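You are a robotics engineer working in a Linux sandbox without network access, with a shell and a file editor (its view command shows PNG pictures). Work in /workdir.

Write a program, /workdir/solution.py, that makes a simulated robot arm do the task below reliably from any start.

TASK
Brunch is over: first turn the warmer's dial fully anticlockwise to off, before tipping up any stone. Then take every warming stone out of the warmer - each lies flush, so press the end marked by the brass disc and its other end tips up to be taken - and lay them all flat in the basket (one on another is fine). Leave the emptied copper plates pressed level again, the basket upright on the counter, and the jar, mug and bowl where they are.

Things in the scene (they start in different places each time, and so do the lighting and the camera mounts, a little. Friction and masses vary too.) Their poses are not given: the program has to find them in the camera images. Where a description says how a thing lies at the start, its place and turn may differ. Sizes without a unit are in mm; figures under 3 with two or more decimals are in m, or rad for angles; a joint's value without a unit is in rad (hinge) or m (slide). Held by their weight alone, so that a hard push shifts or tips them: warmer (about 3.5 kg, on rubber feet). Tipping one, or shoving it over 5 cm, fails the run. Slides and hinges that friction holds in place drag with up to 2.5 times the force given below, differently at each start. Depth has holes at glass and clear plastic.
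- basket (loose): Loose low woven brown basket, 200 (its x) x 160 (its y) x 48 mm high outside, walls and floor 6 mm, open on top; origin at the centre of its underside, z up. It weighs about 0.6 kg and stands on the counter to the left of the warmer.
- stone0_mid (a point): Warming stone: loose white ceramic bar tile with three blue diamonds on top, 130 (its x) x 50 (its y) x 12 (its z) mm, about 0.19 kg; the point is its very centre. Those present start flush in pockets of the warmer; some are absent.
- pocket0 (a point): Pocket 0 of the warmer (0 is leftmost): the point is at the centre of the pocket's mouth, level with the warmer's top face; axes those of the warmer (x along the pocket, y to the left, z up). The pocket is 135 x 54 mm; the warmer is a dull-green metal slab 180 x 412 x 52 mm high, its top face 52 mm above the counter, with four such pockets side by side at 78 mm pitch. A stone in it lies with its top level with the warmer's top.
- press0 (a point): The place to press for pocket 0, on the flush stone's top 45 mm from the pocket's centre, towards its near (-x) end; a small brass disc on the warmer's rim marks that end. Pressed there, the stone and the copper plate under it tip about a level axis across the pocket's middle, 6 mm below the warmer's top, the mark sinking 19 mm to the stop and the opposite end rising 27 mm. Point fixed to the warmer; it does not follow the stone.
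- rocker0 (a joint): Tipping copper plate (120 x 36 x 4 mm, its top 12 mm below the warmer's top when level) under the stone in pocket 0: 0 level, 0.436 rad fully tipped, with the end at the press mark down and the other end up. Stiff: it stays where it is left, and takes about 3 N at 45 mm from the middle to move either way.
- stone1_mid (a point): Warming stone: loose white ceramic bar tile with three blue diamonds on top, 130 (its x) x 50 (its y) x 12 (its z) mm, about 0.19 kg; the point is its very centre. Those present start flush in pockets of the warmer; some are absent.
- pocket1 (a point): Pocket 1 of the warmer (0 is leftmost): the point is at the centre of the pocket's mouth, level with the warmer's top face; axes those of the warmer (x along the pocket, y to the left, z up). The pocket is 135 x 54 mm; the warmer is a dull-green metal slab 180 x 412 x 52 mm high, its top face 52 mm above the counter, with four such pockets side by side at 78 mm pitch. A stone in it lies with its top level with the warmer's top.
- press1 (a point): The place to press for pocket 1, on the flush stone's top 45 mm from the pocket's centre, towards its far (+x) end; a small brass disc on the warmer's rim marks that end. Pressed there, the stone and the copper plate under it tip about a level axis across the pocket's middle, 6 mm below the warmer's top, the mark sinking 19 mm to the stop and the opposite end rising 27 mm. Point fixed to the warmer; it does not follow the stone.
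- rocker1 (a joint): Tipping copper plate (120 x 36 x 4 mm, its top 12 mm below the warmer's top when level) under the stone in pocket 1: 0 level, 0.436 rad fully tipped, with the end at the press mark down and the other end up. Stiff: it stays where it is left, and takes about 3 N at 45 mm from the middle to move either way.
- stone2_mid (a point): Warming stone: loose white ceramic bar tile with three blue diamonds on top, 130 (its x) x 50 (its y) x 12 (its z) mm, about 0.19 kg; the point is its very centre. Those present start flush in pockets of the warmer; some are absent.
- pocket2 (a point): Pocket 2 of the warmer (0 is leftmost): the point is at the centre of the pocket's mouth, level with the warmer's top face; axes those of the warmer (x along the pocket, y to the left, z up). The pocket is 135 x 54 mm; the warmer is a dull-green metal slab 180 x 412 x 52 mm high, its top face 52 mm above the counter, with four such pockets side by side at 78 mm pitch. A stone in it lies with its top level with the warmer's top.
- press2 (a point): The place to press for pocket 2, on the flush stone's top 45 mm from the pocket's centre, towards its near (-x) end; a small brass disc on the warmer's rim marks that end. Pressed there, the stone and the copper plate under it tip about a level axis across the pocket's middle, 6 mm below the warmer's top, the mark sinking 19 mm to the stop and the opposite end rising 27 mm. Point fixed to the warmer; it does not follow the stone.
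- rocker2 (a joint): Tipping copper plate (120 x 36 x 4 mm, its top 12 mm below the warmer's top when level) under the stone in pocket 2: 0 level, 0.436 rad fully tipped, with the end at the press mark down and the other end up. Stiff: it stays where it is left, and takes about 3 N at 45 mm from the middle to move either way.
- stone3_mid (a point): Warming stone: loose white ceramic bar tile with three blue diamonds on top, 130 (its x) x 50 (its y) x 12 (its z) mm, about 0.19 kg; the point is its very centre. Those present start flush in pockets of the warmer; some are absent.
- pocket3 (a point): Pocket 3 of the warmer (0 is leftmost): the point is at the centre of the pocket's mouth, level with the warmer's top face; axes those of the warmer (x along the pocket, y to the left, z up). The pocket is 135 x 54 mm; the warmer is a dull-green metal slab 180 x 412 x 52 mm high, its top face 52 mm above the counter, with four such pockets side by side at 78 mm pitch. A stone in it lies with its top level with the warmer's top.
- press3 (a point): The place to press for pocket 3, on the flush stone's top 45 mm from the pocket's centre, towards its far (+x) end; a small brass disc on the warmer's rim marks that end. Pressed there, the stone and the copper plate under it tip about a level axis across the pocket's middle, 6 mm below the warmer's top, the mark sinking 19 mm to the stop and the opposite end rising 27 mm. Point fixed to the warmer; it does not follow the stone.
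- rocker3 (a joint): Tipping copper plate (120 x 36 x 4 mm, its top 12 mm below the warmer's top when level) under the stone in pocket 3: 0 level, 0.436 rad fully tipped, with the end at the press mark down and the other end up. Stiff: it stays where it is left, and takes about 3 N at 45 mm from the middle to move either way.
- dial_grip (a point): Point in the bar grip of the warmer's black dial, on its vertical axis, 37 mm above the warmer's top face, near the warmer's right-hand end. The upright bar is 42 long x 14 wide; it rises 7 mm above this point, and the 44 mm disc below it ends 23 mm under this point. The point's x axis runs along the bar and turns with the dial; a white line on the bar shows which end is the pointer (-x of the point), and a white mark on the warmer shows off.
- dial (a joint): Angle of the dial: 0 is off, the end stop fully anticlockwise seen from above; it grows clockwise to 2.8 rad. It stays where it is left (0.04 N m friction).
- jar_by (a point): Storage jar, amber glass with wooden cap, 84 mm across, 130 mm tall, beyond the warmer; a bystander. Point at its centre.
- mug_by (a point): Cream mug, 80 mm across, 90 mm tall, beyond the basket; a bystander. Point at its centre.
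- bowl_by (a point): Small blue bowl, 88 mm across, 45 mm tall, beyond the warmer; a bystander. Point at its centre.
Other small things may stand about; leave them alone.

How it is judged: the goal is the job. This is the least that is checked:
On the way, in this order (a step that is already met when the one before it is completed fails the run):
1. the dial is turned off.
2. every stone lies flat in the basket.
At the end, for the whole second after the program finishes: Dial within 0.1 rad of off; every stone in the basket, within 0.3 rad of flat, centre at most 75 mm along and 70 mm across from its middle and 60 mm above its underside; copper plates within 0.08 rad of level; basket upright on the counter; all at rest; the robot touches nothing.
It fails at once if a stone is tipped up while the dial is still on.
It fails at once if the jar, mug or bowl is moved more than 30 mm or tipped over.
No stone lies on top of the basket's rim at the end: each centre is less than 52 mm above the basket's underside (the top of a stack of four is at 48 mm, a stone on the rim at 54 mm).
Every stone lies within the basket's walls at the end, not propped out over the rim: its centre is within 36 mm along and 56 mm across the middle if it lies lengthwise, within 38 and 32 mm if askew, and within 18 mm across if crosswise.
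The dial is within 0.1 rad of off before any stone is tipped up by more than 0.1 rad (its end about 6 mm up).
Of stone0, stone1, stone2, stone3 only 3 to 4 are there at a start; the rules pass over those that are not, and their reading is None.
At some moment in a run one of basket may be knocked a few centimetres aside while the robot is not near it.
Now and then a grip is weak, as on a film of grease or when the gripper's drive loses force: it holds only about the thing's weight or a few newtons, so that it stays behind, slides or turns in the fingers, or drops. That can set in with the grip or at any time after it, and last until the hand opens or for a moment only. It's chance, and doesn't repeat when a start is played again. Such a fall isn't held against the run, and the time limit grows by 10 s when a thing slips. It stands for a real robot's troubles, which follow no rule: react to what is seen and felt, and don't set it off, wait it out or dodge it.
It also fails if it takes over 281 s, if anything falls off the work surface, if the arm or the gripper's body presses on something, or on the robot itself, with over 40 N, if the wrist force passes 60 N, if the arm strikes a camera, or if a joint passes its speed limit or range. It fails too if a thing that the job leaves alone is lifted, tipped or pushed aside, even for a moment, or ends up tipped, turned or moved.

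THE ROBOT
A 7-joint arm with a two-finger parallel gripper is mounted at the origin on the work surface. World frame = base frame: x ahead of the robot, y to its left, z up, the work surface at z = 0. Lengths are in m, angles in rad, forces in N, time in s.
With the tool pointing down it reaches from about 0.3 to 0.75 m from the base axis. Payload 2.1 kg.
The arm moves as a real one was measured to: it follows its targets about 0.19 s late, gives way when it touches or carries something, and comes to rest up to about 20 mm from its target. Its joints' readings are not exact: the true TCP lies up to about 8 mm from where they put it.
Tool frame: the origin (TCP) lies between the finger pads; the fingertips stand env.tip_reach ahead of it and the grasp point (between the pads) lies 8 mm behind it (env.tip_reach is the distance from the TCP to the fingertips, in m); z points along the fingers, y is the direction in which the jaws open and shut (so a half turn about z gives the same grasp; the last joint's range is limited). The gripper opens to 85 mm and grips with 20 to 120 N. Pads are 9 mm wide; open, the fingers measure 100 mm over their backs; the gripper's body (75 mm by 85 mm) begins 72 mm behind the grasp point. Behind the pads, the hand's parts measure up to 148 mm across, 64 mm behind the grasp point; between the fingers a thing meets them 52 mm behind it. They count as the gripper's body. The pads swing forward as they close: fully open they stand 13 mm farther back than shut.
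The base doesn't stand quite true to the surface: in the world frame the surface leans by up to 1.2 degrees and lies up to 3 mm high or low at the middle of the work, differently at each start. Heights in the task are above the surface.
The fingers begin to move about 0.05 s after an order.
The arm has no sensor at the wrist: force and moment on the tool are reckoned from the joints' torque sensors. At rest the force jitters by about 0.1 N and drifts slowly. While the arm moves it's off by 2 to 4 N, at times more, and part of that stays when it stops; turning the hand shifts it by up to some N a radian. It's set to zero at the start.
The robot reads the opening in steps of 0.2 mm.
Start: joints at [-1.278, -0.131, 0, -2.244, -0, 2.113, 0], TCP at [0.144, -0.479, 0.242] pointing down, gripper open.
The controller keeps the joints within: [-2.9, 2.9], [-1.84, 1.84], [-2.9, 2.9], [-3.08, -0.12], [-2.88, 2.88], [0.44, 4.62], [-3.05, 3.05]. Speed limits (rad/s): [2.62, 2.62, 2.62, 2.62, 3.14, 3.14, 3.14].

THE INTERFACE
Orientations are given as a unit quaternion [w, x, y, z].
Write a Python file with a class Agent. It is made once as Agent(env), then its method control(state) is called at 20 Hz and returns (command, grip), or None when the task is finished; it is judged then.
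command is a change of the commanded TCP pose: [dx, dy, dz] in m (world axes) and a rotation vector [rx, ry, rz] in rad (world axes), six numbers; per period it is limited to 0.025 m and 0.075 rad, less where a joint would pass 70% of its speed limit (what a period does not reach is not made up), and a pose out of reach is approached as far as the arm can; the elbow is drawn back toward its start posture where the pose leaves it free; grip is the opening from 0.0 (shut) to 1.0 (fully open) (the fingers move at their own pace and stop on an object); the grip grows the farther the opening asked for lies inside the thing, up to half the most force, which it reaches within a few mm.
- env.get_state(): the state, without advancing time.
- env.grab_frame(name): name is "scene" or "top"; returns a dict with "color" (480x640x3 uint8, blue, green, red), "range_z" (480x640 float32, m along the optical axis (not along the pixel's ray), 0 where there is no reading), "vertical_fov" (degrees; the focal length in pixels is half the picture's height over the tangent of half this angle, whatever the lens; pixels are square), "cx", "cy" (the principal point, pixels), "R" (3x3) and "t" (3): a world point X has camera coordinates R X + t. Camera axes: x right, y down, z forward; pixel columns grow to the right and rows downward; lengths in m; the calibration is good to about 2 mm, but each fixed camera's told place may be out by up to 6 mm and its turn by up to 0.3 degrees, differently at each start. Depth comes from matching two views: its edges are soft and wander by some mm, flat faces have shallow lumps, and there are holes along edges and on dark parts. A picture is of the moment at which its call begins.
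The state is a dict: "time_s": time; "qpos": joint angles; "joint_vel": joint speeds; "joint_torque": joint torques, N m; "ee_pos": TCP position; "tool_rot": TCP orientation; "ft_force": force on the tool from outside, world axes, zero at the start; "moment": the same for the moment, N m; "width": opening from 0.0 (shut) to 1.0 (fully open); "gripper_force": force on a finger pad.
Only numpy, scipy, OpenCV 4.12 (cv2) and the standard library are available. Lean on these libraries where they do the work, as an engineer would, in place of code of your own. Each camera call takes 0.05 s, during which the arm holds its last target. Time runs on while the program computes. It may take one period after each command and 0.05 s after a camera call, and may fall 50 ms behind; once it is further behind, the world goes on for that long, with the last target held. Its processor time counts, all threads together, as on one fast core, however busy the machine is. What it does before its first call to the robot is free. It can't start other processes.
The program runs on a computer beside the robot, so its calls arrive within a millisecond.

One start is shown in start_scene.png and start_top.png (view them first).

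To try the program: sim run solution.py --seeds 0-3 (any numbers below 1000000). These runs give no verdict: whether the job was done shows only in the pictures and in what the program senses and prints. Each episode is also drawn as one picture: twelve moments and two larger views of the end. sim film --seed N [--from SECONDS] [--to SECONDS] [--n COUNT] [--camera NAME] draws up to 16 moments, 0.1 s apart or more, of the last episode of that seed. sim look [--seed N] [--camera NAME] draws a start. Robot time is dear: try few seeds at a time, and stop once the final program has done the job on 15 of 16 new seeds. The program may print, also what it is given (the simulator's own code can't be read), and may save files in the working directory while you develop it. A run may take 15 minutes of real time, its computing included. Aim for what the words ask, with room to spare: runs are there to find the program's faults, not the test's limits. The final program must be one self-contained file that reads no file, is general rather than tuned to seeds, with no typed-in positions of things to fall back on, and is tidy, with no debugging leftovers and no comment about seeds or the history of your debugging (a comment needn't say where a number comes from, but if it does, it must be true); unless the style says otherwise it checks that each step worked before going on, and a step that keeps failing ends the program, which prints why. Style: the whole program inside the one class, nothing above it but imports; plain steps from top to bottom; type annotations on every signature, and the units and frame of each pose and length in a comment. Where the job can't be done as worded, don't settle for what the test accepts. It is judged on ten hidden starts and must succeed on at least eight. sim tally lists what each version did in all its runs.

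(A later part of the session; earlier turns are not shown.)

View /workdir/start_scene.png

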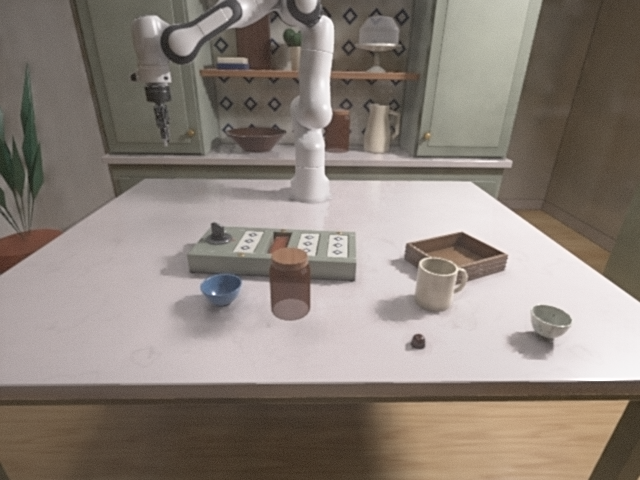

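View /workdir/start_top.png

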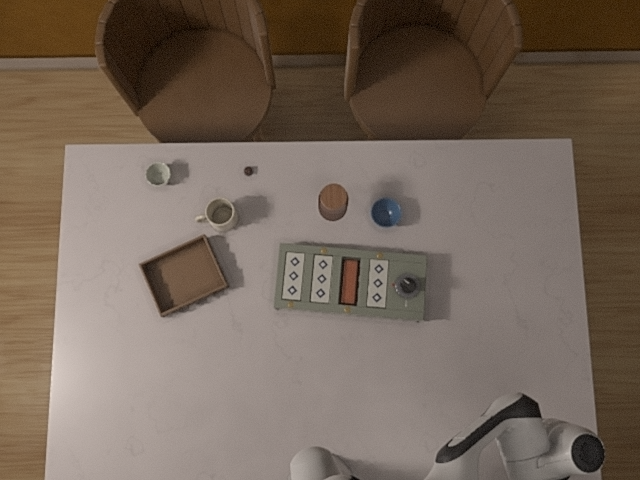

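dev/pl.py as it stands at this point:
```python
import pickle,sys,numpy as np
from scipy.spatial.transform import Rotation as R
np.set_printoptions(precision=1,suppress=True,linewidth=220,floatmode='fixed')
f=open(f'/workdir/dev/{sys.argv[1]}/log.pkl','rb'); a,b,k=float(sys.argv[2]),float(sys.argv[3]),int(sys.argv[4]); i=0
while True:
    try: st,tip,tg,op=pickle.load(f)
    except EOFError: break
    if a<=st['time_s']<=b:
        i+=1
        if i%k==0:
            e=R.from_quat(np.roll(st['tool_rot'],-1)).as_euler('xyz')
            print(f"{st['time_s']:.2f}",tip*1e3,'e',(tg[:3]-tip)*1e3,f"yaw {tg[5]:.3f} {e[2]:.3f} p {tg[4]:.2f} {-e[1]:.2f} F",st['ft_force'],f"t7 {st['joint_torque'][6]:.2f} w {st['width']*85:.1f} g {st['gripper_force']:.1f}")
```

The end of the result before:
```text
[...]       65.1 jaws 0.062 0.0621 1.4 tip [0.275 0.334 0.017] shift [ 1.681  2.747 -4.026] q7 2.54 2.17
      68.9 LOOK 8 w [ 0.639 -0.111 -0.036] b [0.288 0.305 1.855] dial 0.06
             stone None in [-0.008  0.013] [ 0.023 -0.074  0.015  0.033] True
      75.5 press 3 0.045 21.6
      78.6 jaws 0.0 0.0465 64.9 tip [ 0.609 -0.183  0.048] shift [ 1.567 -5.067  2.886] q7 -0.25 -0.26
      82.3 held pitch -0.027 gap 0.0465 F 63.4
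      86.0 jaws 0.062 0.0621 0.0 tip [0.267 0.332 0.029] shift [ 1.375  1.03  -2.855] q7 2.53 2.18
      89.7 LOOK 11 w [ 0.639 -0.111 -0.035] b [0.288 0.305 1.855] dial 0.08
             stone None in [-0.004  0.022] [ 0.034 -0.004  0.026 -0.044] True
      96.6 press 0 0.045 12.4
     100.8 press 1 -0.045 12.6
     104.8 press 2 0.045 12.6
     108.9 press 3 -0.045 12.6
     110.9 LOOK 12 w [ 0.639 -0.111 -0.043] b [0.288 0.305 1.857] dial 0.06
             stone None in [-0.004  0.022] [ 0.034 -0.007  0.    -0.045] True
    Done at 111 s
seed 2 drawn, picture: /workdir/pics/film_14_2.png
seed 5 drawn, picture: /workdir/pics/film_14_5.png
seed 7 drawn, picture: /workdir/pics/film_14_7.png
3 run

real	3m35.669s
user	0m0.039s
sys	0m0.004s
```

```bash
cd /workdir/dev; ls r280596; python3 held.py r280596 r212819; cp a.png b.png; python3 - <<'E'
import cv2,numpy as np,pickle
top=np.hstack([cv2.imread(f'r280596/{i:02d}.jpg')[50:350,200:600] for i in (2,5,8,11)])
def sc(p):
    buf=pickle.load(open(p,'rb'))[1]; return cv2.resize([f for n,f in buf if n=='scene'][0]['color'][160:320,300:513],(400,300),interpolation=2)
cv2.imwrite('a.png',np.vstack([top,np.hstack([sc('r280596/'+p+'.pkl') for p in('02_look','03_moved','05_look','06_moved')])]))
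E
python3 pl.py r280596 37 41 3; python3 pl.py r280596 49.5 55.3 4; cd ..; sim film --seed 5 --from 49 --to 56.5 --n 16 --camera scene
```

View /workdir/dev/a.png

View /workdir/dev/b.png

```text
00.jpg
00_look.pkl
01.jpg
01_look.pkl
02.jpg
02_look.pkl
03_moved.pkl
04_held.pkl
05.jpg
05_look.pkl
06_moved.pkl
07_held.pkl
08.jpg
08_look.pkl
09_moved.pkl
10_held.pkl
11.jpg
11_look.pkl
12_moved.pkl
13_held.pkl
14.jpg
14_look.pkl
15_moved.pkl
16_held.pkl
17.jpg
17_look.pkl
18.jpg
18_look.pkl
log.pkl
37.12 [618.7 106.5 163.6] e [-28.6  61.3   6.4] yaw -1.364 -1.070 p -0.17 -0.08 F [-0.5 -0.9 -2.3] t7 0.28 w 46.6 g 62.9
37.27 [605.9 145.7 160.8] e [-28.9  43.0   9.2] yaw -1.462 -1.238 p -0.21 -0.16 F [ 0.7 -1.5 -1.9] t7 0.06 w 46.6 g 62.8
37.42 [590.0 175.1 158.9] e [-14.3  15.6  11.1] yaw -1.471 -1.371 p -0.22 -0.23 F [ 1.2 -0.9 -0.7] t7 -0.16 w 46.6 g 62.8
37.58 [579.4 185.5 159.7] e [-3.8  5.3 10.3] yaw -1.471 -1.428 p -0.22 -0.25 F [ 2.5 -3.1 -1.6] t7 -0.62 w 46.6 g 62.9
37.73 [575.8 185.5 161.3] e [-0.2  5.3  8.3] yaw -1.471 -1.446 p -0.22 -0.25 F [ 2.9 -2.5 -2.0] t7 -0.47 w 46.6 g 62.9
38.08 [574.6 185.2 161.0] e [ 1.0  5.6 -4.2] yaw -1.471 -1.452 p -0.22 -0.25 F [ 3.3 -2.0 -1.6] t7 -0.36 w 46.6 g 62.9
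38.23 [574.3 184.7 158.3] e [  1.4   6.1 -32.3] yaw -1.471 -1.456 p -0.22 -0.25 F [ 2.3 -2.1 -0.3] t7 -0.45 w 46.6 g 62.9
38.38 [572.3 183.0 143.7] e [  3.4   7.7 -50.1] yaw -1.471 -1.468 p -0.22 -0.25 F [ 1.6 -2.4  0.4] t7 -0.90 w 46.6 g 62.9
38.52 [569.8 182.7 113.8] e [  5.9   8.0 -46.8] yaw -1.471 -1.477 p -0.22 -0.25 F [ 1.6 -2.1 -0.0] t7 -0.81 w 46.6 g 62.9
38.67 [567.8 182.9  79.6] e [  7.9   7.9 -30.5] yaw -1.471 -1.479 p -0.22 -0.24 F [ 1.0 -1.9 -1.4] t7 -0.75 w 46.6 g 62.9
38.83 [567.1 183.0  53.1] e [  8.6   7.8 -15.2] yaw -1.471 -1.480 p -0.22 -0.24 F [ 1.7 -2.6 -1.8] t7 -0.92 w 46.6 g 62.8
38.98 [569.5 183.4  44.7] e [  6.1   7.3 -12.8] yaw -1.471 -1.479 p -0.22 -0.25 F [ 1.5 -1.8  0.5] t7 -0.71 w 46.6 g 62.9
39.12 [570.3 183.8  44.5] e [  5.3   6.9 -13.7] yaw -1.471 -1.478 p -0.22 -0.25 F [ 0.3 -3.1  8.1] t7 -0.79 w 46.6 g 63.7
39.27 [570.8 184.2  44.5] e [  4.8   6.6 -13.7] yaw -1.471 -1.478 p -0.22 -0.25 F [ 0.1 -3.6  8.8] t7 -0.85 w 46.6 g 63.8
39.42 [571.7 185.0  44.5] e [  3.9   5.8 -13.7] yaw -1.471 -1.477 p -0.22 -0.25 F [-0.3 -4.1 10.5] t7 -0.69 w 46.6 g 64.0
39.58 [573.0 186.5  44.5] e [  2.6   4.2 -13.7] yaw -1.471 -1.475 p -0.22 -0.25 F [-0.5 -4.9 12.8] t7 -0.59 w 46.6 g 64.2
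39.73 [574.1 188.1  44.5] e [  1.5   2.7 -13.6] yaw -1.471 -1.473 p -0.22 -0.25 F [-0.9 -5.7 14.4] t7 -0.53 w 46.6 g 64.4
39.88 [575.3 189.6  44.5] e [  0.4   1.2 -13.7] yaw -1.471 -1.470 p -0.22 -0.25 F [-1.2 -5.5 16.4] t7 -0.42 w 46.6 g 64.6
40.02 [576.3 190.9  44.5] e [ -0.6  -0.1 -13.7] yaw -1.471 -1.469 p -0.22 -0.25 F [-1.6 -6.2 18.6] t7 -0.43 w 46.6 g 64.8
40.17 [577.1 191.8  44.5] e [ -1.4  -1.1 -13.7] yaw -1.471 -1.467 p -0.22 -0.25 F [-1.9 -6.4 20.7] t7 -0.37 w 46.6 g 65.0
40.33 [577.7 192.5  44.5] e [ -1.7  -1.4 -10.9] yaw -1.471 -1.466 p -0.22 -0.25 F [-2.3 -6.6 22.6] t7 -0.35 w 46.6 g 65.2
40.48 [578.0 192.9  44.5] e [-0.8 -0.7 -2.8] yaw -1.471 -1.466 p -0.22 -0.25 F [-2.0 -6.6 21.5] t7 -0.27 w 46.6 g 65.1
40.62 [578.2 193.1  44.7] e [-0.5 -0.5 -0.2] yaw -1.471 -1.465 p -0.22 -0.25 F [-1.3 -6.4 16.9] t7 -0.20 w 46.6 g 64.6
40.77 [575.2 194.9  33.3] e [ 2.5 -2.3 11.2] yaw -1.471 -1.466 p -0.22 -0.25 F [ 1.3 -3.1  2.1] t7 -0.27 w 58.6 g 0.0
40.92 [571.9 195.8  19.6] e [ 5.8 -3.3 25.2] yaw -1.471 -1.467 p -0.22 -0.25 F [ 0.3 -2.2  1.6] t7 -0.02 w 58.6 g 0.0
49.69 [581.5 228.5  23.5] e [-1.2 -0.2 -8.7] yaw -1.470 -1.469 p 0.01 -0.01 F [-0.1 -1.2  0.7] t7 0.19 w 70.0 g 0.0
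49.89 [581.9 228.7  17.1] e [-1.6 -0.5 -8.4] yaw -1.470 -1.469 p 0.01 -0.01 F [-0.2 -0.9  1.9] t7 0.22 w 70.0 g 0.0
50.09 [582.5 228.8  11.3] e [-2.3 -0.6 -8.6] yaw -1.470 -1.469 p 0.01 -0.01 F [ 0.7 -1.4  1.3] t7 0.07 w 70.0 g 0.0
50.29 [583.0 228.8   5.5] e [-2.7 -0.6 -8.7] yaw -1.470 -1.468 p 0.01 -0.01 F [ 0.4 -1.6  1.7] t7 0.08 w 70.0 g 0.0
50.49 [582.6 228.6  -0.5] e [-2.4 -0.4 -6.7] yaw -1.470 -1.468 p 0.01 -0.00 F [ 1.3 -0.3  1.4] t7 0.13 w 70.0 g 0.0
50.69 [582.9 228.8  -2.0] e [-2.7 -0.6  2.3] yaw -1.470 -1.470 p 0.01 -0.01 F [-0.5 -1.3  6.1] t7 0.02 w 70.0 g 2.8
50.89 [583.0 229.0  -1.8] e [-2.7 -0.7  7.4] yaw -1.470 -1.473 p 0.01 -0.01 F [ 1.1 -0.6  0.6] t7 -0.06 w 70.0 g 0.1
51.09 [584.7 230.1   1.4] e [-4.4 -1.8  4.3] yaw -1.470 -1.476 p 0.01 -0.01 F [ 0.3 -1.3  1.2] t7 -0.28 w 56.7 g 0.9
51.29 [586.0 230.6   4.3] e [-5.7 -2.3  1.6] yaw -1.470 -1.475 p 0.01 -0.01 F [ 1.9 -0.7 -1.1] t7 -0.17 w 53.0 g 63.3
51.49 [585.9 230.7   4.3] e [-5.6 -2.5 12.6] yaw -1.470 -1.478 p 0.01 -0.01 F [ 2.1 -0.2 -1.2] t7 -0.58 w 53.0 g 63.9
51.69 [585.9 230.0   6.3] e [-5.6 -1.8 32.4] yaw -1.470 -1.476 p 0.01 -0.02 F [ 2.6  0.1 -3.7] t7 -0.57 w 53.0 g 63.2
51.89 [581.6 227.1  16.1] e [-1.4  1.2 44.6] yaw -1.470 -1.474 p 0.01 -0.02 F [ 1.2  0.8 -7.9] t7 -0.41 w 52.7 g 63.8
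52.09 [578.6 226.1  33.6] e [ 1.7  2.1 49.1] yaw -1.470 -1.476 p 0.01 -0.02 F [ 0.6 -0.6 -7.5] t7 -0.57 w 52.7 g 64.9
52.29 [578.0 225.7  56.4] e [ 2.3  2.5 48.3] yaw -1.470 -1.477 p 0.01 -0.02 F [ 1.3 -0.7 -7.9] t7 -0.69 w 52.7 g 64.6
52.49 [576.7 224.8  79.1] e [ 3.5  3.4 47.5] yaw -1.470 -1.478 p 0.01 -0.02 F [ 1.7 -1.2 -7.9] t7 -0.82 w 52.7 g 64.5
52.69 [576.3 223.5 101.0] e [ 3.9  4.7 47.7] yaw -1.470 -1.479 p 0.01 -0.02 F [ 1.1 -0.2 -7.2] t7 -0.59 w 52.7 g 64.5
52.89 [576.5 223.1 122.7] e [ 3.8  5.1 44.4] yaw -1.470 -1.479 p 0.01 -0.02 F [ 0.8 -0.3 -7.4] t7 -0.53 w 52.7 g 64.5
53.09 [576.7 223.0 142.6] e [ 4.3  5.1 27.4] yaw -1.470 -1.480 p 0.01 -0.02 F [ 1.8 -0.6 -7.0] t7 -0.67 w 52.7 g 64.4
53.29 [577.1 222.5 150.9] e [39.1 -2.5 19.1] yaw -1.464 -1.479 p -0.00 -0.02 F [ 1.5  0.2 -7.0] t7 -0.68 w 52.7 g 64.1
53.49 [591.5 216.3 155.5] e [45.5 -1.5 14.5] yaw -1.460 -1.474 p -0.01 -0.03 F [-0.6  0.2 -6.1] t7 -0.49 w 52.7 g 64.6
53.69 [621.3 204.5 156.2] e [15.7 10.3 13.8] yaw -1.460 -1.475 p -0.01 -0.04 F [ 2.6 -0.9 -5.2] t7 -0.48 w 52.7 g 64.0
54.09 [629.2 204.0 151.8] e [ 7.7 10.9 16.0] yaw -1.460 -1.474 p -0.01 -0.04 F [ 0.5 -0.9 -5.1] t7 -0.57 w 52.7 g 63.8
54.29 [629.2 204.1 151.6] e [  7.8  10.8 -14.6] yaw -1.460 -1.474 p -0.01 -0.04 F [ 0.7 -0.6 -4.0] t7 -0.57 w 52.7 g 64.0
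54.49 [630.1 204.6 138.8] e [  6.9  10.3 -45.3] yaw -1.460 -1.473 p -0.01 -0.04 F [-1.2 -0.4  5.5] t7 -0.48 w 52.7 g 78.0
54.69 [638.2 207.4 116.2] e [ -1.3   7.5 -57.1] yaw -1.460 -1.473 p -0.01 -0.04 F [-0.6  0.4  6.9] t7 -0.58 w 52.7 g 77.7
54.89 [648.1 215.7 103.4] e [-9.6 -6.3 -5.2] yaw -1.460 -1.459 p -0.01 -0.05 F [-0.6  1.5 15.3] t7 -0.30 w 52.7 g 81.4
55.09 [646.3 214.7 104.2] e [-7.4 -6.7  3.8] yaw -1.460 -1.457 p -0.01 -0.05 F [ 1.4 -0.2  0.5] t7 -0.57 w 58.6 g 0.0
55.29 [639.9 205.2 101.5] e [-1.0  2.8  6.5] yaw -1.460 -1.467 p -0.01 -0.04 F [ 2.0 -0.6 -0.3] t7 -0.65 w 64.7 g 0.0
picture: /workdir/pics/part_0_5.png
```

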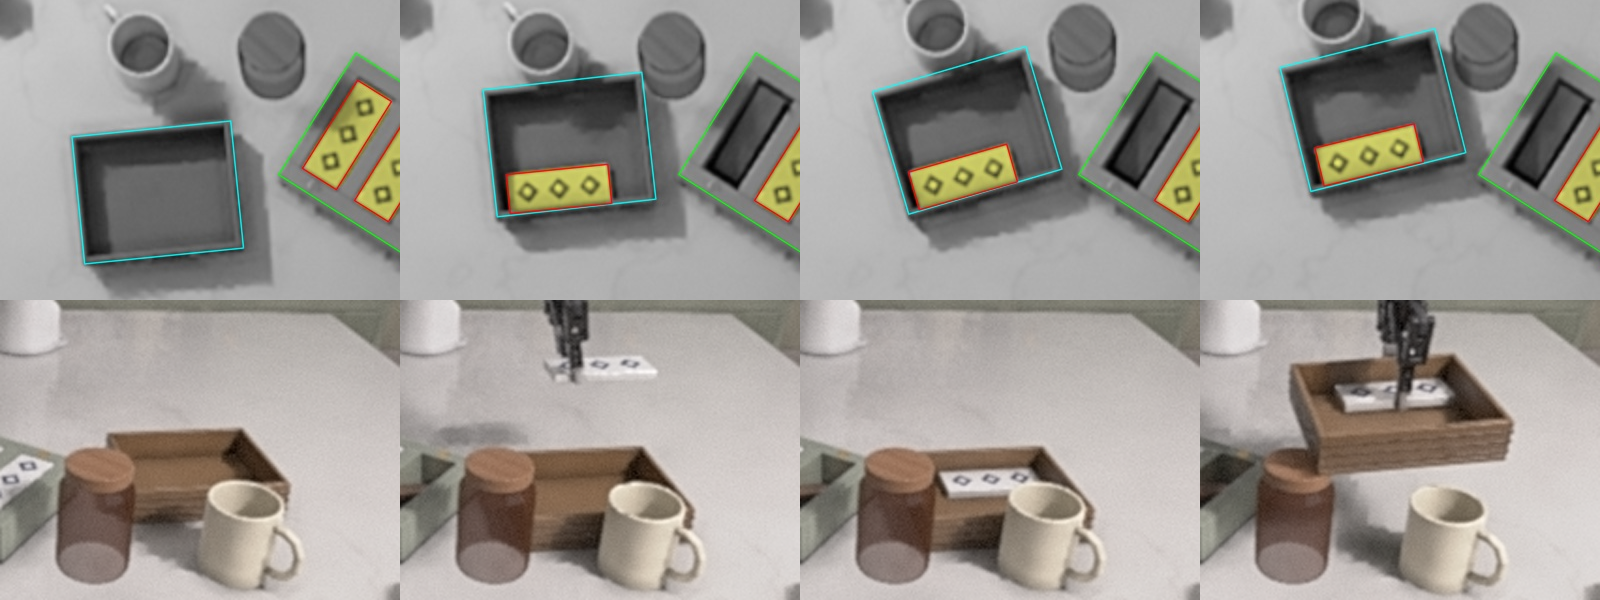

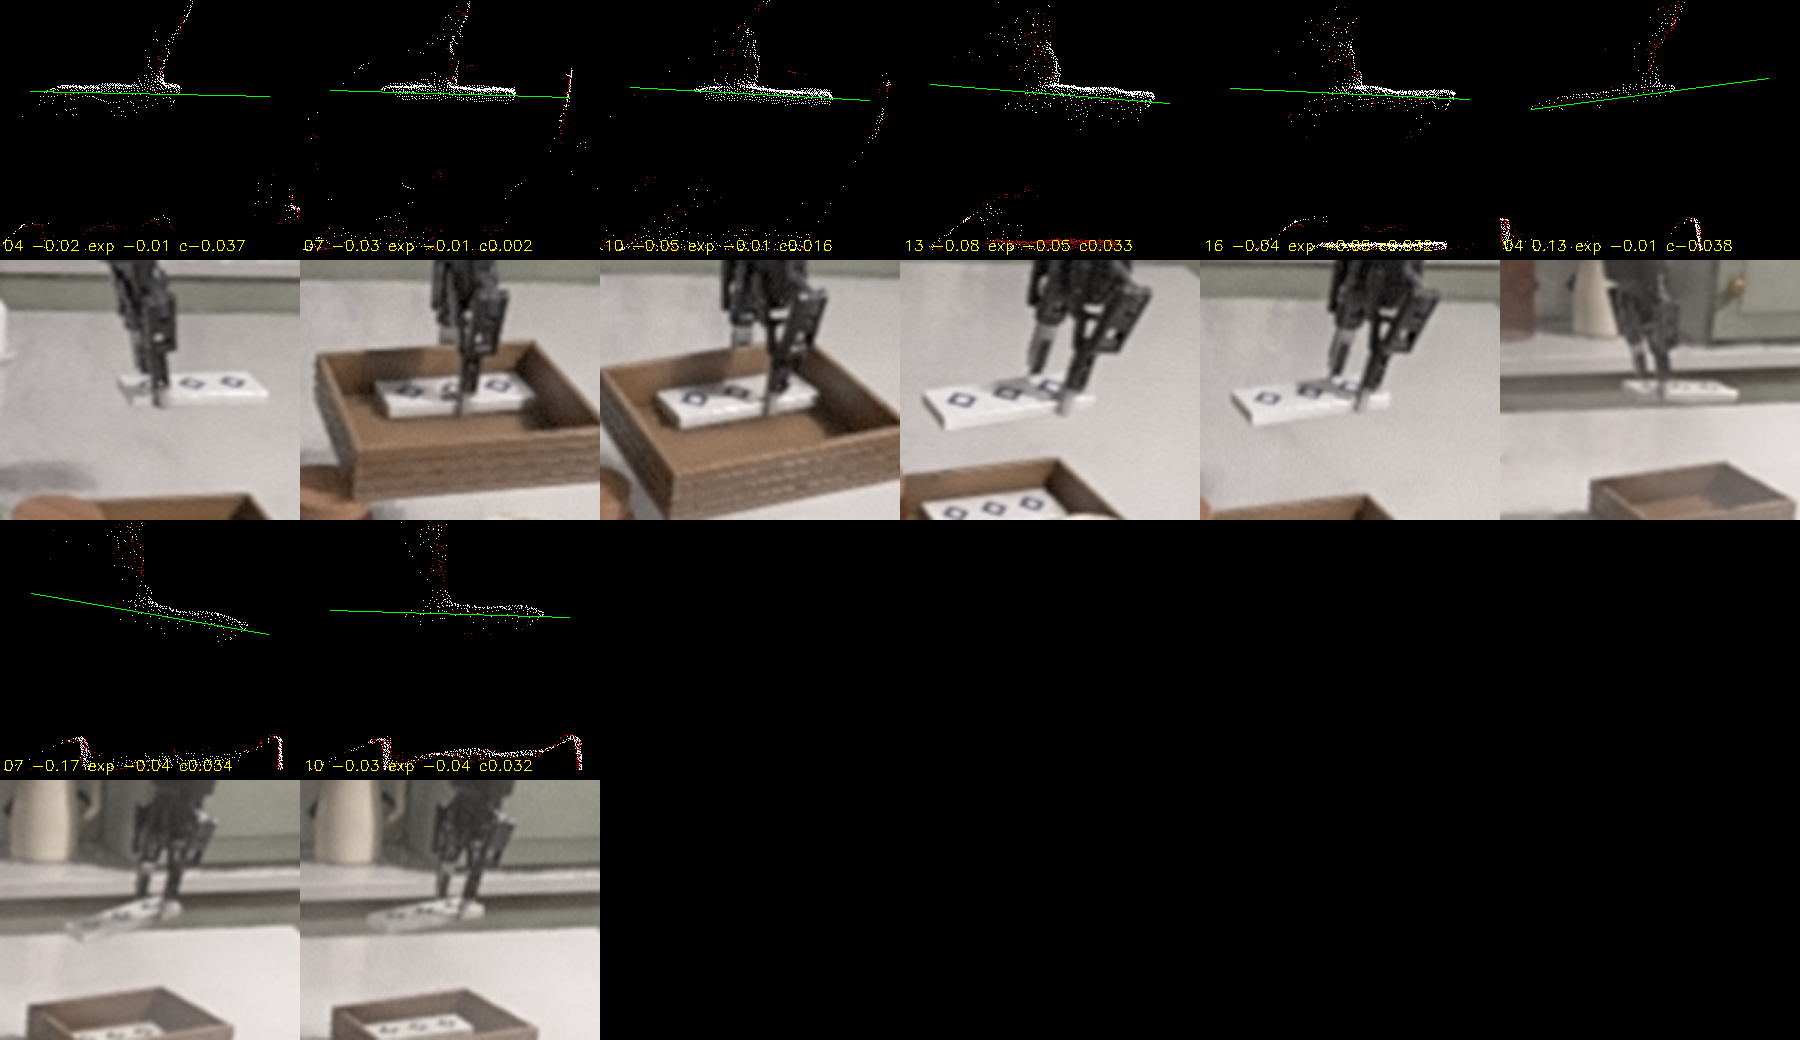

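```bash
cd /workdir/dev; python3 pl.py r212819 55 58.5 3; echo;  python3 pl.py r212819 62 66 3; echo; python3 pl.py r212819 84.8 86.3 3;  echo; python3 pl.py r212819 43 44.2 3; python3 - <<'E'
import pickle,numpy as np
np.set_printoptions(precision=2,suppress=True)
f=open('r212819/log.pkl','rb')
while True:
    try: st,tip,tg,op=pickle.load(f)
    except EOFError: break
    if any(abs(st['time_s']-t)<.026 for t in(9,37,44,57.6,65,86)): print(round(st['time_s'],1),st['qpos'])
E
```

```text
55.14 [635.0 -30.1  77.1] e [-21.3   2.7   2.0] yaw -0.035 -0.035 p -0.22 -0.18 F [-1.5  1.4 -0.8] t7 0.00 w 65.7 g 0.0
55.29 [622.0 -29.3  74.3] e [-8.3  1.9  4.7] yaw -0.035 -0.034 p -0.22 -0.22 F [-2.1  1.6 -0.0] t7 0.09 w 70.0 g 0.0
55.44 [619.2 -29.1  73.0] e [-5.5  1.7  6.0] yaw -0.035 -0.034 p -0.22 -0.23 F [-1.2  1.8  0.2] t7 0.03 w 70.0 g 0.0
55.59 [617.1 -29.0  73.3] e [-3.4  1.6  5.7] yaw -0.035 -0.034 p -0.22 -0.23 F [-1.3  1.8  0.5] t7 0.02 w 70.0 g 0.0
55.74 [615.1 -28.8  76.0] e [-1.3  1.4  3.0] yaw -0.035 -0.034 p -0.22 -0.23 F [-1.3  1.9 -0.2] t7 -0.01 w 70.0 g 0.0
55.89 [613.3 -28.6  79.3] e [ 0.4  1.2 -3.3] yaw -0.035 -0.033 p -0.22 -0.23 F [-1.9  0.9 -0.7] t7 -0.03 w 70.0 g 0.0
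56.04 [611.3 -28.3  80.5] e [ 2.4  0.9 -9.0] yaw -0.035 -0.033 p -0.22 -0.23 F [-1.7  1.3 -0.7] t7 -0.05 w 70.0 g 0.0
56.19 [608.4 -27.4  78.4] e [  5.4   0.0 -11.4] yaw -0.035 -0.032 p -0.22 -0.24 F [-2.8  0.9 -0.1] t7 -0.00 w 70.0 g 0.0
56.34 [606.9 -26.2  75.9] e [  6.9  -1.2 -13.4] yaw -0.035 -0.030 p -0.22 -0.24 F [-2.5  0.4  0.3] t7 -0.04 w 70.0 g 0.0
56.49 [607.1 -25.4  74.0] e [  6.6  -2.0 -16.0] yaw -0.035 -0.029 p -0.22 -0.24 F [-2.8  0.8  0.4] t7 0.01 w 70.0 g 0.0
56.64 [608.5 -25.2  71.0] e [  5.3  -2.2 -17.5] yaw -0.035 -0.029 p -0.22 -0.23 F [-3.3  1.5  0.5] t7 0.08 w 70.0 g 0.0
56.79 [609.5 -25.7  66.1] e [  4.2  -1.7 -17.1] yaw -0.035 -0.028 p -0.22 -0.23 F [-3.3  1.1  0.7] t7 0.03 w 70.0 g 0.0
56.94 [610.4 -26.3  60.8] e [  3.3  -1.1 -16.3] yaw -0.035 -0.028 p -0.22 -0.23 F [-3.0  1.4  1.0] t7 0.07 w 70.0 g 0.0
57.09 [611.3 -26.9  55.9] e [  2.4  -0.5 -15.9] yaw -0.035 -0.027 p -0.22 -0.23 F [-2.7  1.1  1.2] t7 0.05 w 70.0 g 0.0
57.24 [612.3 -27.1  51.5] e [  1.4  -0.3 -12.5] yaw -0.035 -0.026 p -0.22 -0.22 F [-2.1  1.7  1.3] t7 0.11 w 70.0 g 0.0
57.39 [613.0 -27.1  48.0] e [ 0.7 -0.3 -9.0] yaw -0.035 -0.025 p -0.22 -0.22 F [-2.1  2.2  0.5] t7 0.17 w 70.0 g 0.0
57.54 [613.9 -31.3  48.4] e [-0.2  3.9 -9.4] yaw -0.035 -0.022 p -0.22 -0.22 F [-7.2 -1.8  7.7] t7 0.20 w 56.7 g 3.8
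57.69 [614.5 -31.7  50.6] e [ -0.7   4.3 -11.6] yaw -0.035 -0.022 p -0.22 -0.22 F [-4.6  0.1  4.9] t7 0.20 w 46.6 g 66.0
57.84 [614.5 -31.8  50.6] e [-0.7  4.4 -8.5] yaw -0.035 -0.022 p -0.22 -0.22 F [-4.9  0.8  4.6] t7 0.20 w 46.6 g 65.7
57.99 [614.3 -31.9  50.6] e [-0.6  4.5  4.9] yaw -0.035 -0.023 p -0.22 -0.22 F [-3.2  1.4  3.7] t7 0.21 w 46.6 g 65.9
58.14 [613.9 -31.8  51.2] e [-0.2  4.4 20.8] yaw -0.035 -0.023 p -0.22 -0.22 F [-1.7  1.8 -2.1] t7 0.19 w 46.6 g 64.0
58.29 [612.8 -31.6  54.8] e [ 0.9  4.2 33.7] yaw -0.035 -0.025 p -0.22 -0.23 F [-2.3  2.2 -3.2] t7 0.20 w 46.6 g 63.9
58.44 [612.8 -32.0  65.0] e [ 0.9  4.6 40.0] yaw -0.035 -0.027 p -0.22 -0.24 F [-3.0  1.2 -3.4] t7 0.17 w 46.6 g 63.9

62.14 [271.4 323.9  97.1] e [  2.6  10.7 -36.7] yaw -1.287 -1.283 p 0.22 0.19 F [ 0.1 -0.2 -2.4] t7 0.35 w 46.5 g 62.4
62.29 [270.5 323.1  70.9] e [  3.5  11.5 -21.7] yaw -1.287 -1.283 p 0.22 0.19 F [-0.5 -0.1 -4.1] t7 0.34 w 46.5 g 62.4
62.44 [270.0 323.4  53.8] e [  4.0  11.3 -10.5] yaw -1.287 -1.283 p 0.22 0.19 F [-0.1 -0.3 -3.0] t7 0.33 w 46.5 g 62.4
62.59 [269.4 323.4  44.2] e [ 4.6 11.2 -1.8] yaw -1.287 -1.283 p 0.22 0.18 F [ 0.2  0.5 -3.5] t7 0.37 w 46.5 g 62.4
62.74 [268.9 323.6  40.5] e [ 5.1 11.1  1.9] yaw -1.287 -1.284 p 0.22 0.18 F [ 0.4  0.2 -2.7] t7 0.38 w 46.5 g 62.4
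62.89 [269.4 324.3  40.5] e [ 4.6 10.3  1.9] yaw -1.287 -1.285 p 0.22 0.19 F [-0.0 -0.8 -2.1] t7 0.35 w 46.5 g 62.4
63.04 [271.1 327.7  41.5] e [2.9 6.9 0.9] yaw -1.287 -1.286 p 0.22 0.18 F [ 0.0 -0.0 -2.0] t7 0.35 w 46.5 g 62.4
63.19 [273.0 332.0  41.8] e [1.0 2.7 0.6] yaw -1.287 -1.288 p 0.22 0.18 F [-0.2 -0.2 -2.1] t7 0.32 w 46.5 g 62.4
63.34 [274.4 335.6  41.2] e [-0.4 -0.9 -0.0] yaw -1.287 -1.289 p 0.22 0.18 F [ 0.4 -0.7 -1.6] t7 0.33 w 46.5 g 62.4
63.49 [275.1 337.3  40.1] e [-1.1 -2.7 -2.7] yaw -1.287 -1.290 p 0.22 0.18 F [ 0.4 -0.6 -1.4] t7 0.33 w 46.5 g 62.4
63.64 [274.9 336.7  37.9] e [-0.9 -2.1 -4.3] yaw -1.287 -1.291 p 0.22 0.18 F [ 0.2  0.2 -1.1] t7 0.40 w 46.5 g 62.4
63.79 [274.1 334.6  34.6] e [-0.2  0.1 -4.7] yaw -1.287 -1.291 p 0.22 0.19 F [ 1.2  1.1 -1.8] t7 0.47 w 46.5 g 62.4
63.94 [273.6 332.7  31.3] e [ 0.4  1.9 -5.1] yaw -1.287 -1.292 p 0.22 0.20 F [ 0.2  1.0 -1.9] t7 0.42 w 46.5 g 62.4
64.09 [273.7 332.2  28.8] e [ 0.3  2.4 -6.4] yaw -1.287 -1.292 p 0.22 0.20 F [-0.0  1.0 -0.8] t7 0.40 w 46.5 g 62.4
64.24 [273.9 332.6  26.5] e [ 0.1  2.1 -7.8] yaw -1.287 -1.292 p 0.22 0.21 F [ 0.2  0.8 -0.2] t7 0.40 w 46.5 g 62.4
64.39 [273.9 333.0  23.8] e [ 0.1  1.6 -8.9] yaw -1.287 -1.293 p 0.22 0.21 F [ 0.2 -0.2  0.3] t7 0.31 w 46.5 g 62.4
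64.54 [274.1 333.5  20.9] e [-0.1  1.2 -9.8] yaw -1.287 -1.293 p 0.22 0.21 F [-0.3 -0.2  1.2] t7 0.28 w 46.5 g 62.4
64.69 [274.4 334.0  18.1] e [ -0.4   0.7 -10.7] yaw -1.287 -1.293 p 0.22 0.21 F [-0.7  0.0  1.8] t7 0.28 w 46.5 g 62.4
64.84 [275.3 335.0  16.8] e [ -1.3  -0.3 -10.6] yaw -1.287 -1.293 p 0.22 0.21 F [-1.1 -0.5  2.5] t7 0.22 w 46.5 g 62.4
64.99 [275.5 336.5  13.2] e [-1.5 -1.8 -7.1] yaw -1.287 -1.293 p 0.22 0.20 F [ 0.0 -0.6  0.4] t7 0.22 w 61.9 g 0.0
65.14 [276.5 337.1  12.7] e [-2.5 -2.5 -6.1] yaw -1.287 -1.293 p 0.22 0.20 F [-0.3 -1.3  3.4] t7 0.21 w 62.1 g 1.4
65.29 [276.6 337.1  12.7] e [-2.6 -2.5  6.7] yaw -1.287 -1.293 p 0.22 0.21 F [-0.8 -1.2  3.3] t7 0.07 w 62.1 g 1.4
65.44 [277.4 336.8  13.2] e [-3.4 -2.2 36.9] yaw -1.287 -1.294 p 0.22 0.20 F [-0.4 -0.2 -0.1] t7 -0.35 w 62.1 g 0.0
65.59 [279.3 337.0  23.0] e [-5.3 -2.4 53.1] yaw -1.287 -1.298 p 0.22 0.20 F [-0.9 -1.0 -2.0] t7 -0.48 w 62.1 g 0.0
65.74 [282.1 337.4  49.1] e [-8.1 -2.7 32.9] yaw -1.287 -1.300 p 0.22 0.19 F [-0.2  0.4 -1.0] t7 -0.34 w 62.1 g 0.0
65.89 [283.3 337.9  74.1] e [-9.3 -3.2 14.2] yaw -1.287 -1.300 p 0.22 0.19 F [-0.4  0.6 -0.3] t7 -0.35 w 62.1 g 0.0

84.91 [266.2 330.6  45.9] e [ 0.0  0.9 -4.7] yaw -1.287 -1.292 p 0.22 0.19 F [-0.3 -0.0 -2.2] t7 0.32 w 46.5 g 63.4
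85.06 [265.6 328.9  42.6] e [ 0.7  2.6 -5.1] yaw -1.287 -1.292 p 0.22 0.20 F [ 0.0 -0.3 -2.2] t7 0.38 w 46.5 g 63.4
85.21 [265.4 328.6  39.5] e [ 0.8  2.9 -5.8] yaw -1.287 -1.292 p 0.22 0.20 F [-0.2  0.2 -1.6] t7 0.37 w 46.5 g 63.4
85.36 [265.7 329.6  36.1] e [ 0.6  1.9 -6.2] yaw -1.287 -1.291 p 0.22 0.21 F [ 0.0  0.4 -1.0] t7 0.38 w 46.5 g 63.4
85.51 [266.0 330.9  32.4] e [ 0.3  0.6 -6.2] yaw -1.287 -1.291 p 0.22 0.21 F [-0.2  0.6 -0.1] t7 0.37 w 46.5 g 63.4
85.66 [266.6 331.8  29.5] e [-0.4 -0.3 -5.8] yaw -1.287 -1.292 p 0.22 0.21 F [-0.8 -0.3  3.1] t7 0.19 w 46.5 g 63.6
85.81 [267.6 332.7  28.2] e [-1.3 -1.2 -4.5] yaw -1.287 -1.292 p 0.22 0.21 F [-0.4  0.1  0.8] t7 0.32 w 59.8 g 0.0
85.96 [267.9 332.8  26.8] e [-1.7 -1.3 -3.1] yaw -1.287 -1.292 p 0.22 0.21 F [0.2 0.7 0.7] t7 0.34 w 62.1 g 0.0
86.11 [268.3 333.0  26.6] e [-2.0 -1.5  3.5] yaw -1.287 -1.292 p 0.22 0.21 F [-0.1  0.7  0.8] t7 0.32 w 62.1 g 0.0
86.26 [269.4 333.2  26.6] e [-3.2 -1.7 29.8] yaw -1.287 -1.294 p 0.22 0.21 F [-0.7  0.6  0.4] t7 -0.21 w 62.1 g 0.0

43.10 [295.5 266.1  19.6] e [ 0.4  1.3 -7.1] yaw -1.292 -1.288 p -0.22 -0.23 F [-0.6 -0.6 -0.9] t7 -0.40 w 46.3 g 62.2
43.25 [295.9 266.4  16.2] e [ 0.1  1.0 -7.5] yaw -1.292 -1.290 p -0.22 -0.23 F [-0.6 -0.4 -0.1] t7 -0.36 w 46.3 g 62.2
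43.40 [296.9 267.3  13.8] e [-0.9  0.1 -8.8] yaw -1.292 -1.290 p -0.22 -0.23 F [-1.5 -0.9  0.6] t7 -0.42 w 46.3 g 62.2
43.55 [297.8 268.0  11.4] e [ -1.8  -0.6 -10.2] yaw -1.292 -1.290 p -0.22 -0.24 F [-1.6 -0.9  1.1] t7 -0.36 w 46.3 g 62.2
43.70 [298.2 268.0   8.7] e [ -2.3  -0.6 -11.3] yaw -1.292 -1.290 p -0.22 -0.24 F [-1.0 -0.4  0.8] t7 -0.31 w 46.3 g 62.2
43.85 [298.9 268.7   6.9] e [ -3.0  -1.3 -10.7] yaw -1.292 -1.289 p -0.22 -0.24 F [-0.8 -1.2  2.3] t7 -0.34 w 46.3 g 62.3
44.00 [297.5 268.4   3.5] e [-1.6 -1.0 -7.3] yaw -1.292 -1.289 p -0.22 -0.24 F [-0.1 -0.2 -0.2] t7 -0.38 w 61.9 g 0.0
44.15 [297.1 268.2   0.9] e [-1.2 -0.8 -4.3] yaw -1.292 -1.288 p -0.22 -0.23 F [-1.0 -1.2  4.2] t7 -0.31 w 62.1 g 1.8
9.0 [-0.54  0.42  0.06 -2.05 -0.    2.48 -0.45]
37.0 [ 0.06  0.47  0.   -2.   -0.    2.69  0.08]
44.0 [ 0.7   0.06  0.04 -2.77  0.84  2.87  1.23]
57.6 [-0.08  0.59  0.01 -1.69  0.01  2.06 -0.04]
65.0 [ 0.84  0.17  0.12 -2.51 -0.35  2.54  2.54]
86.0 [ 0.81  0.12  0.16 -2.54 -0.33  2.51  2.53]
```

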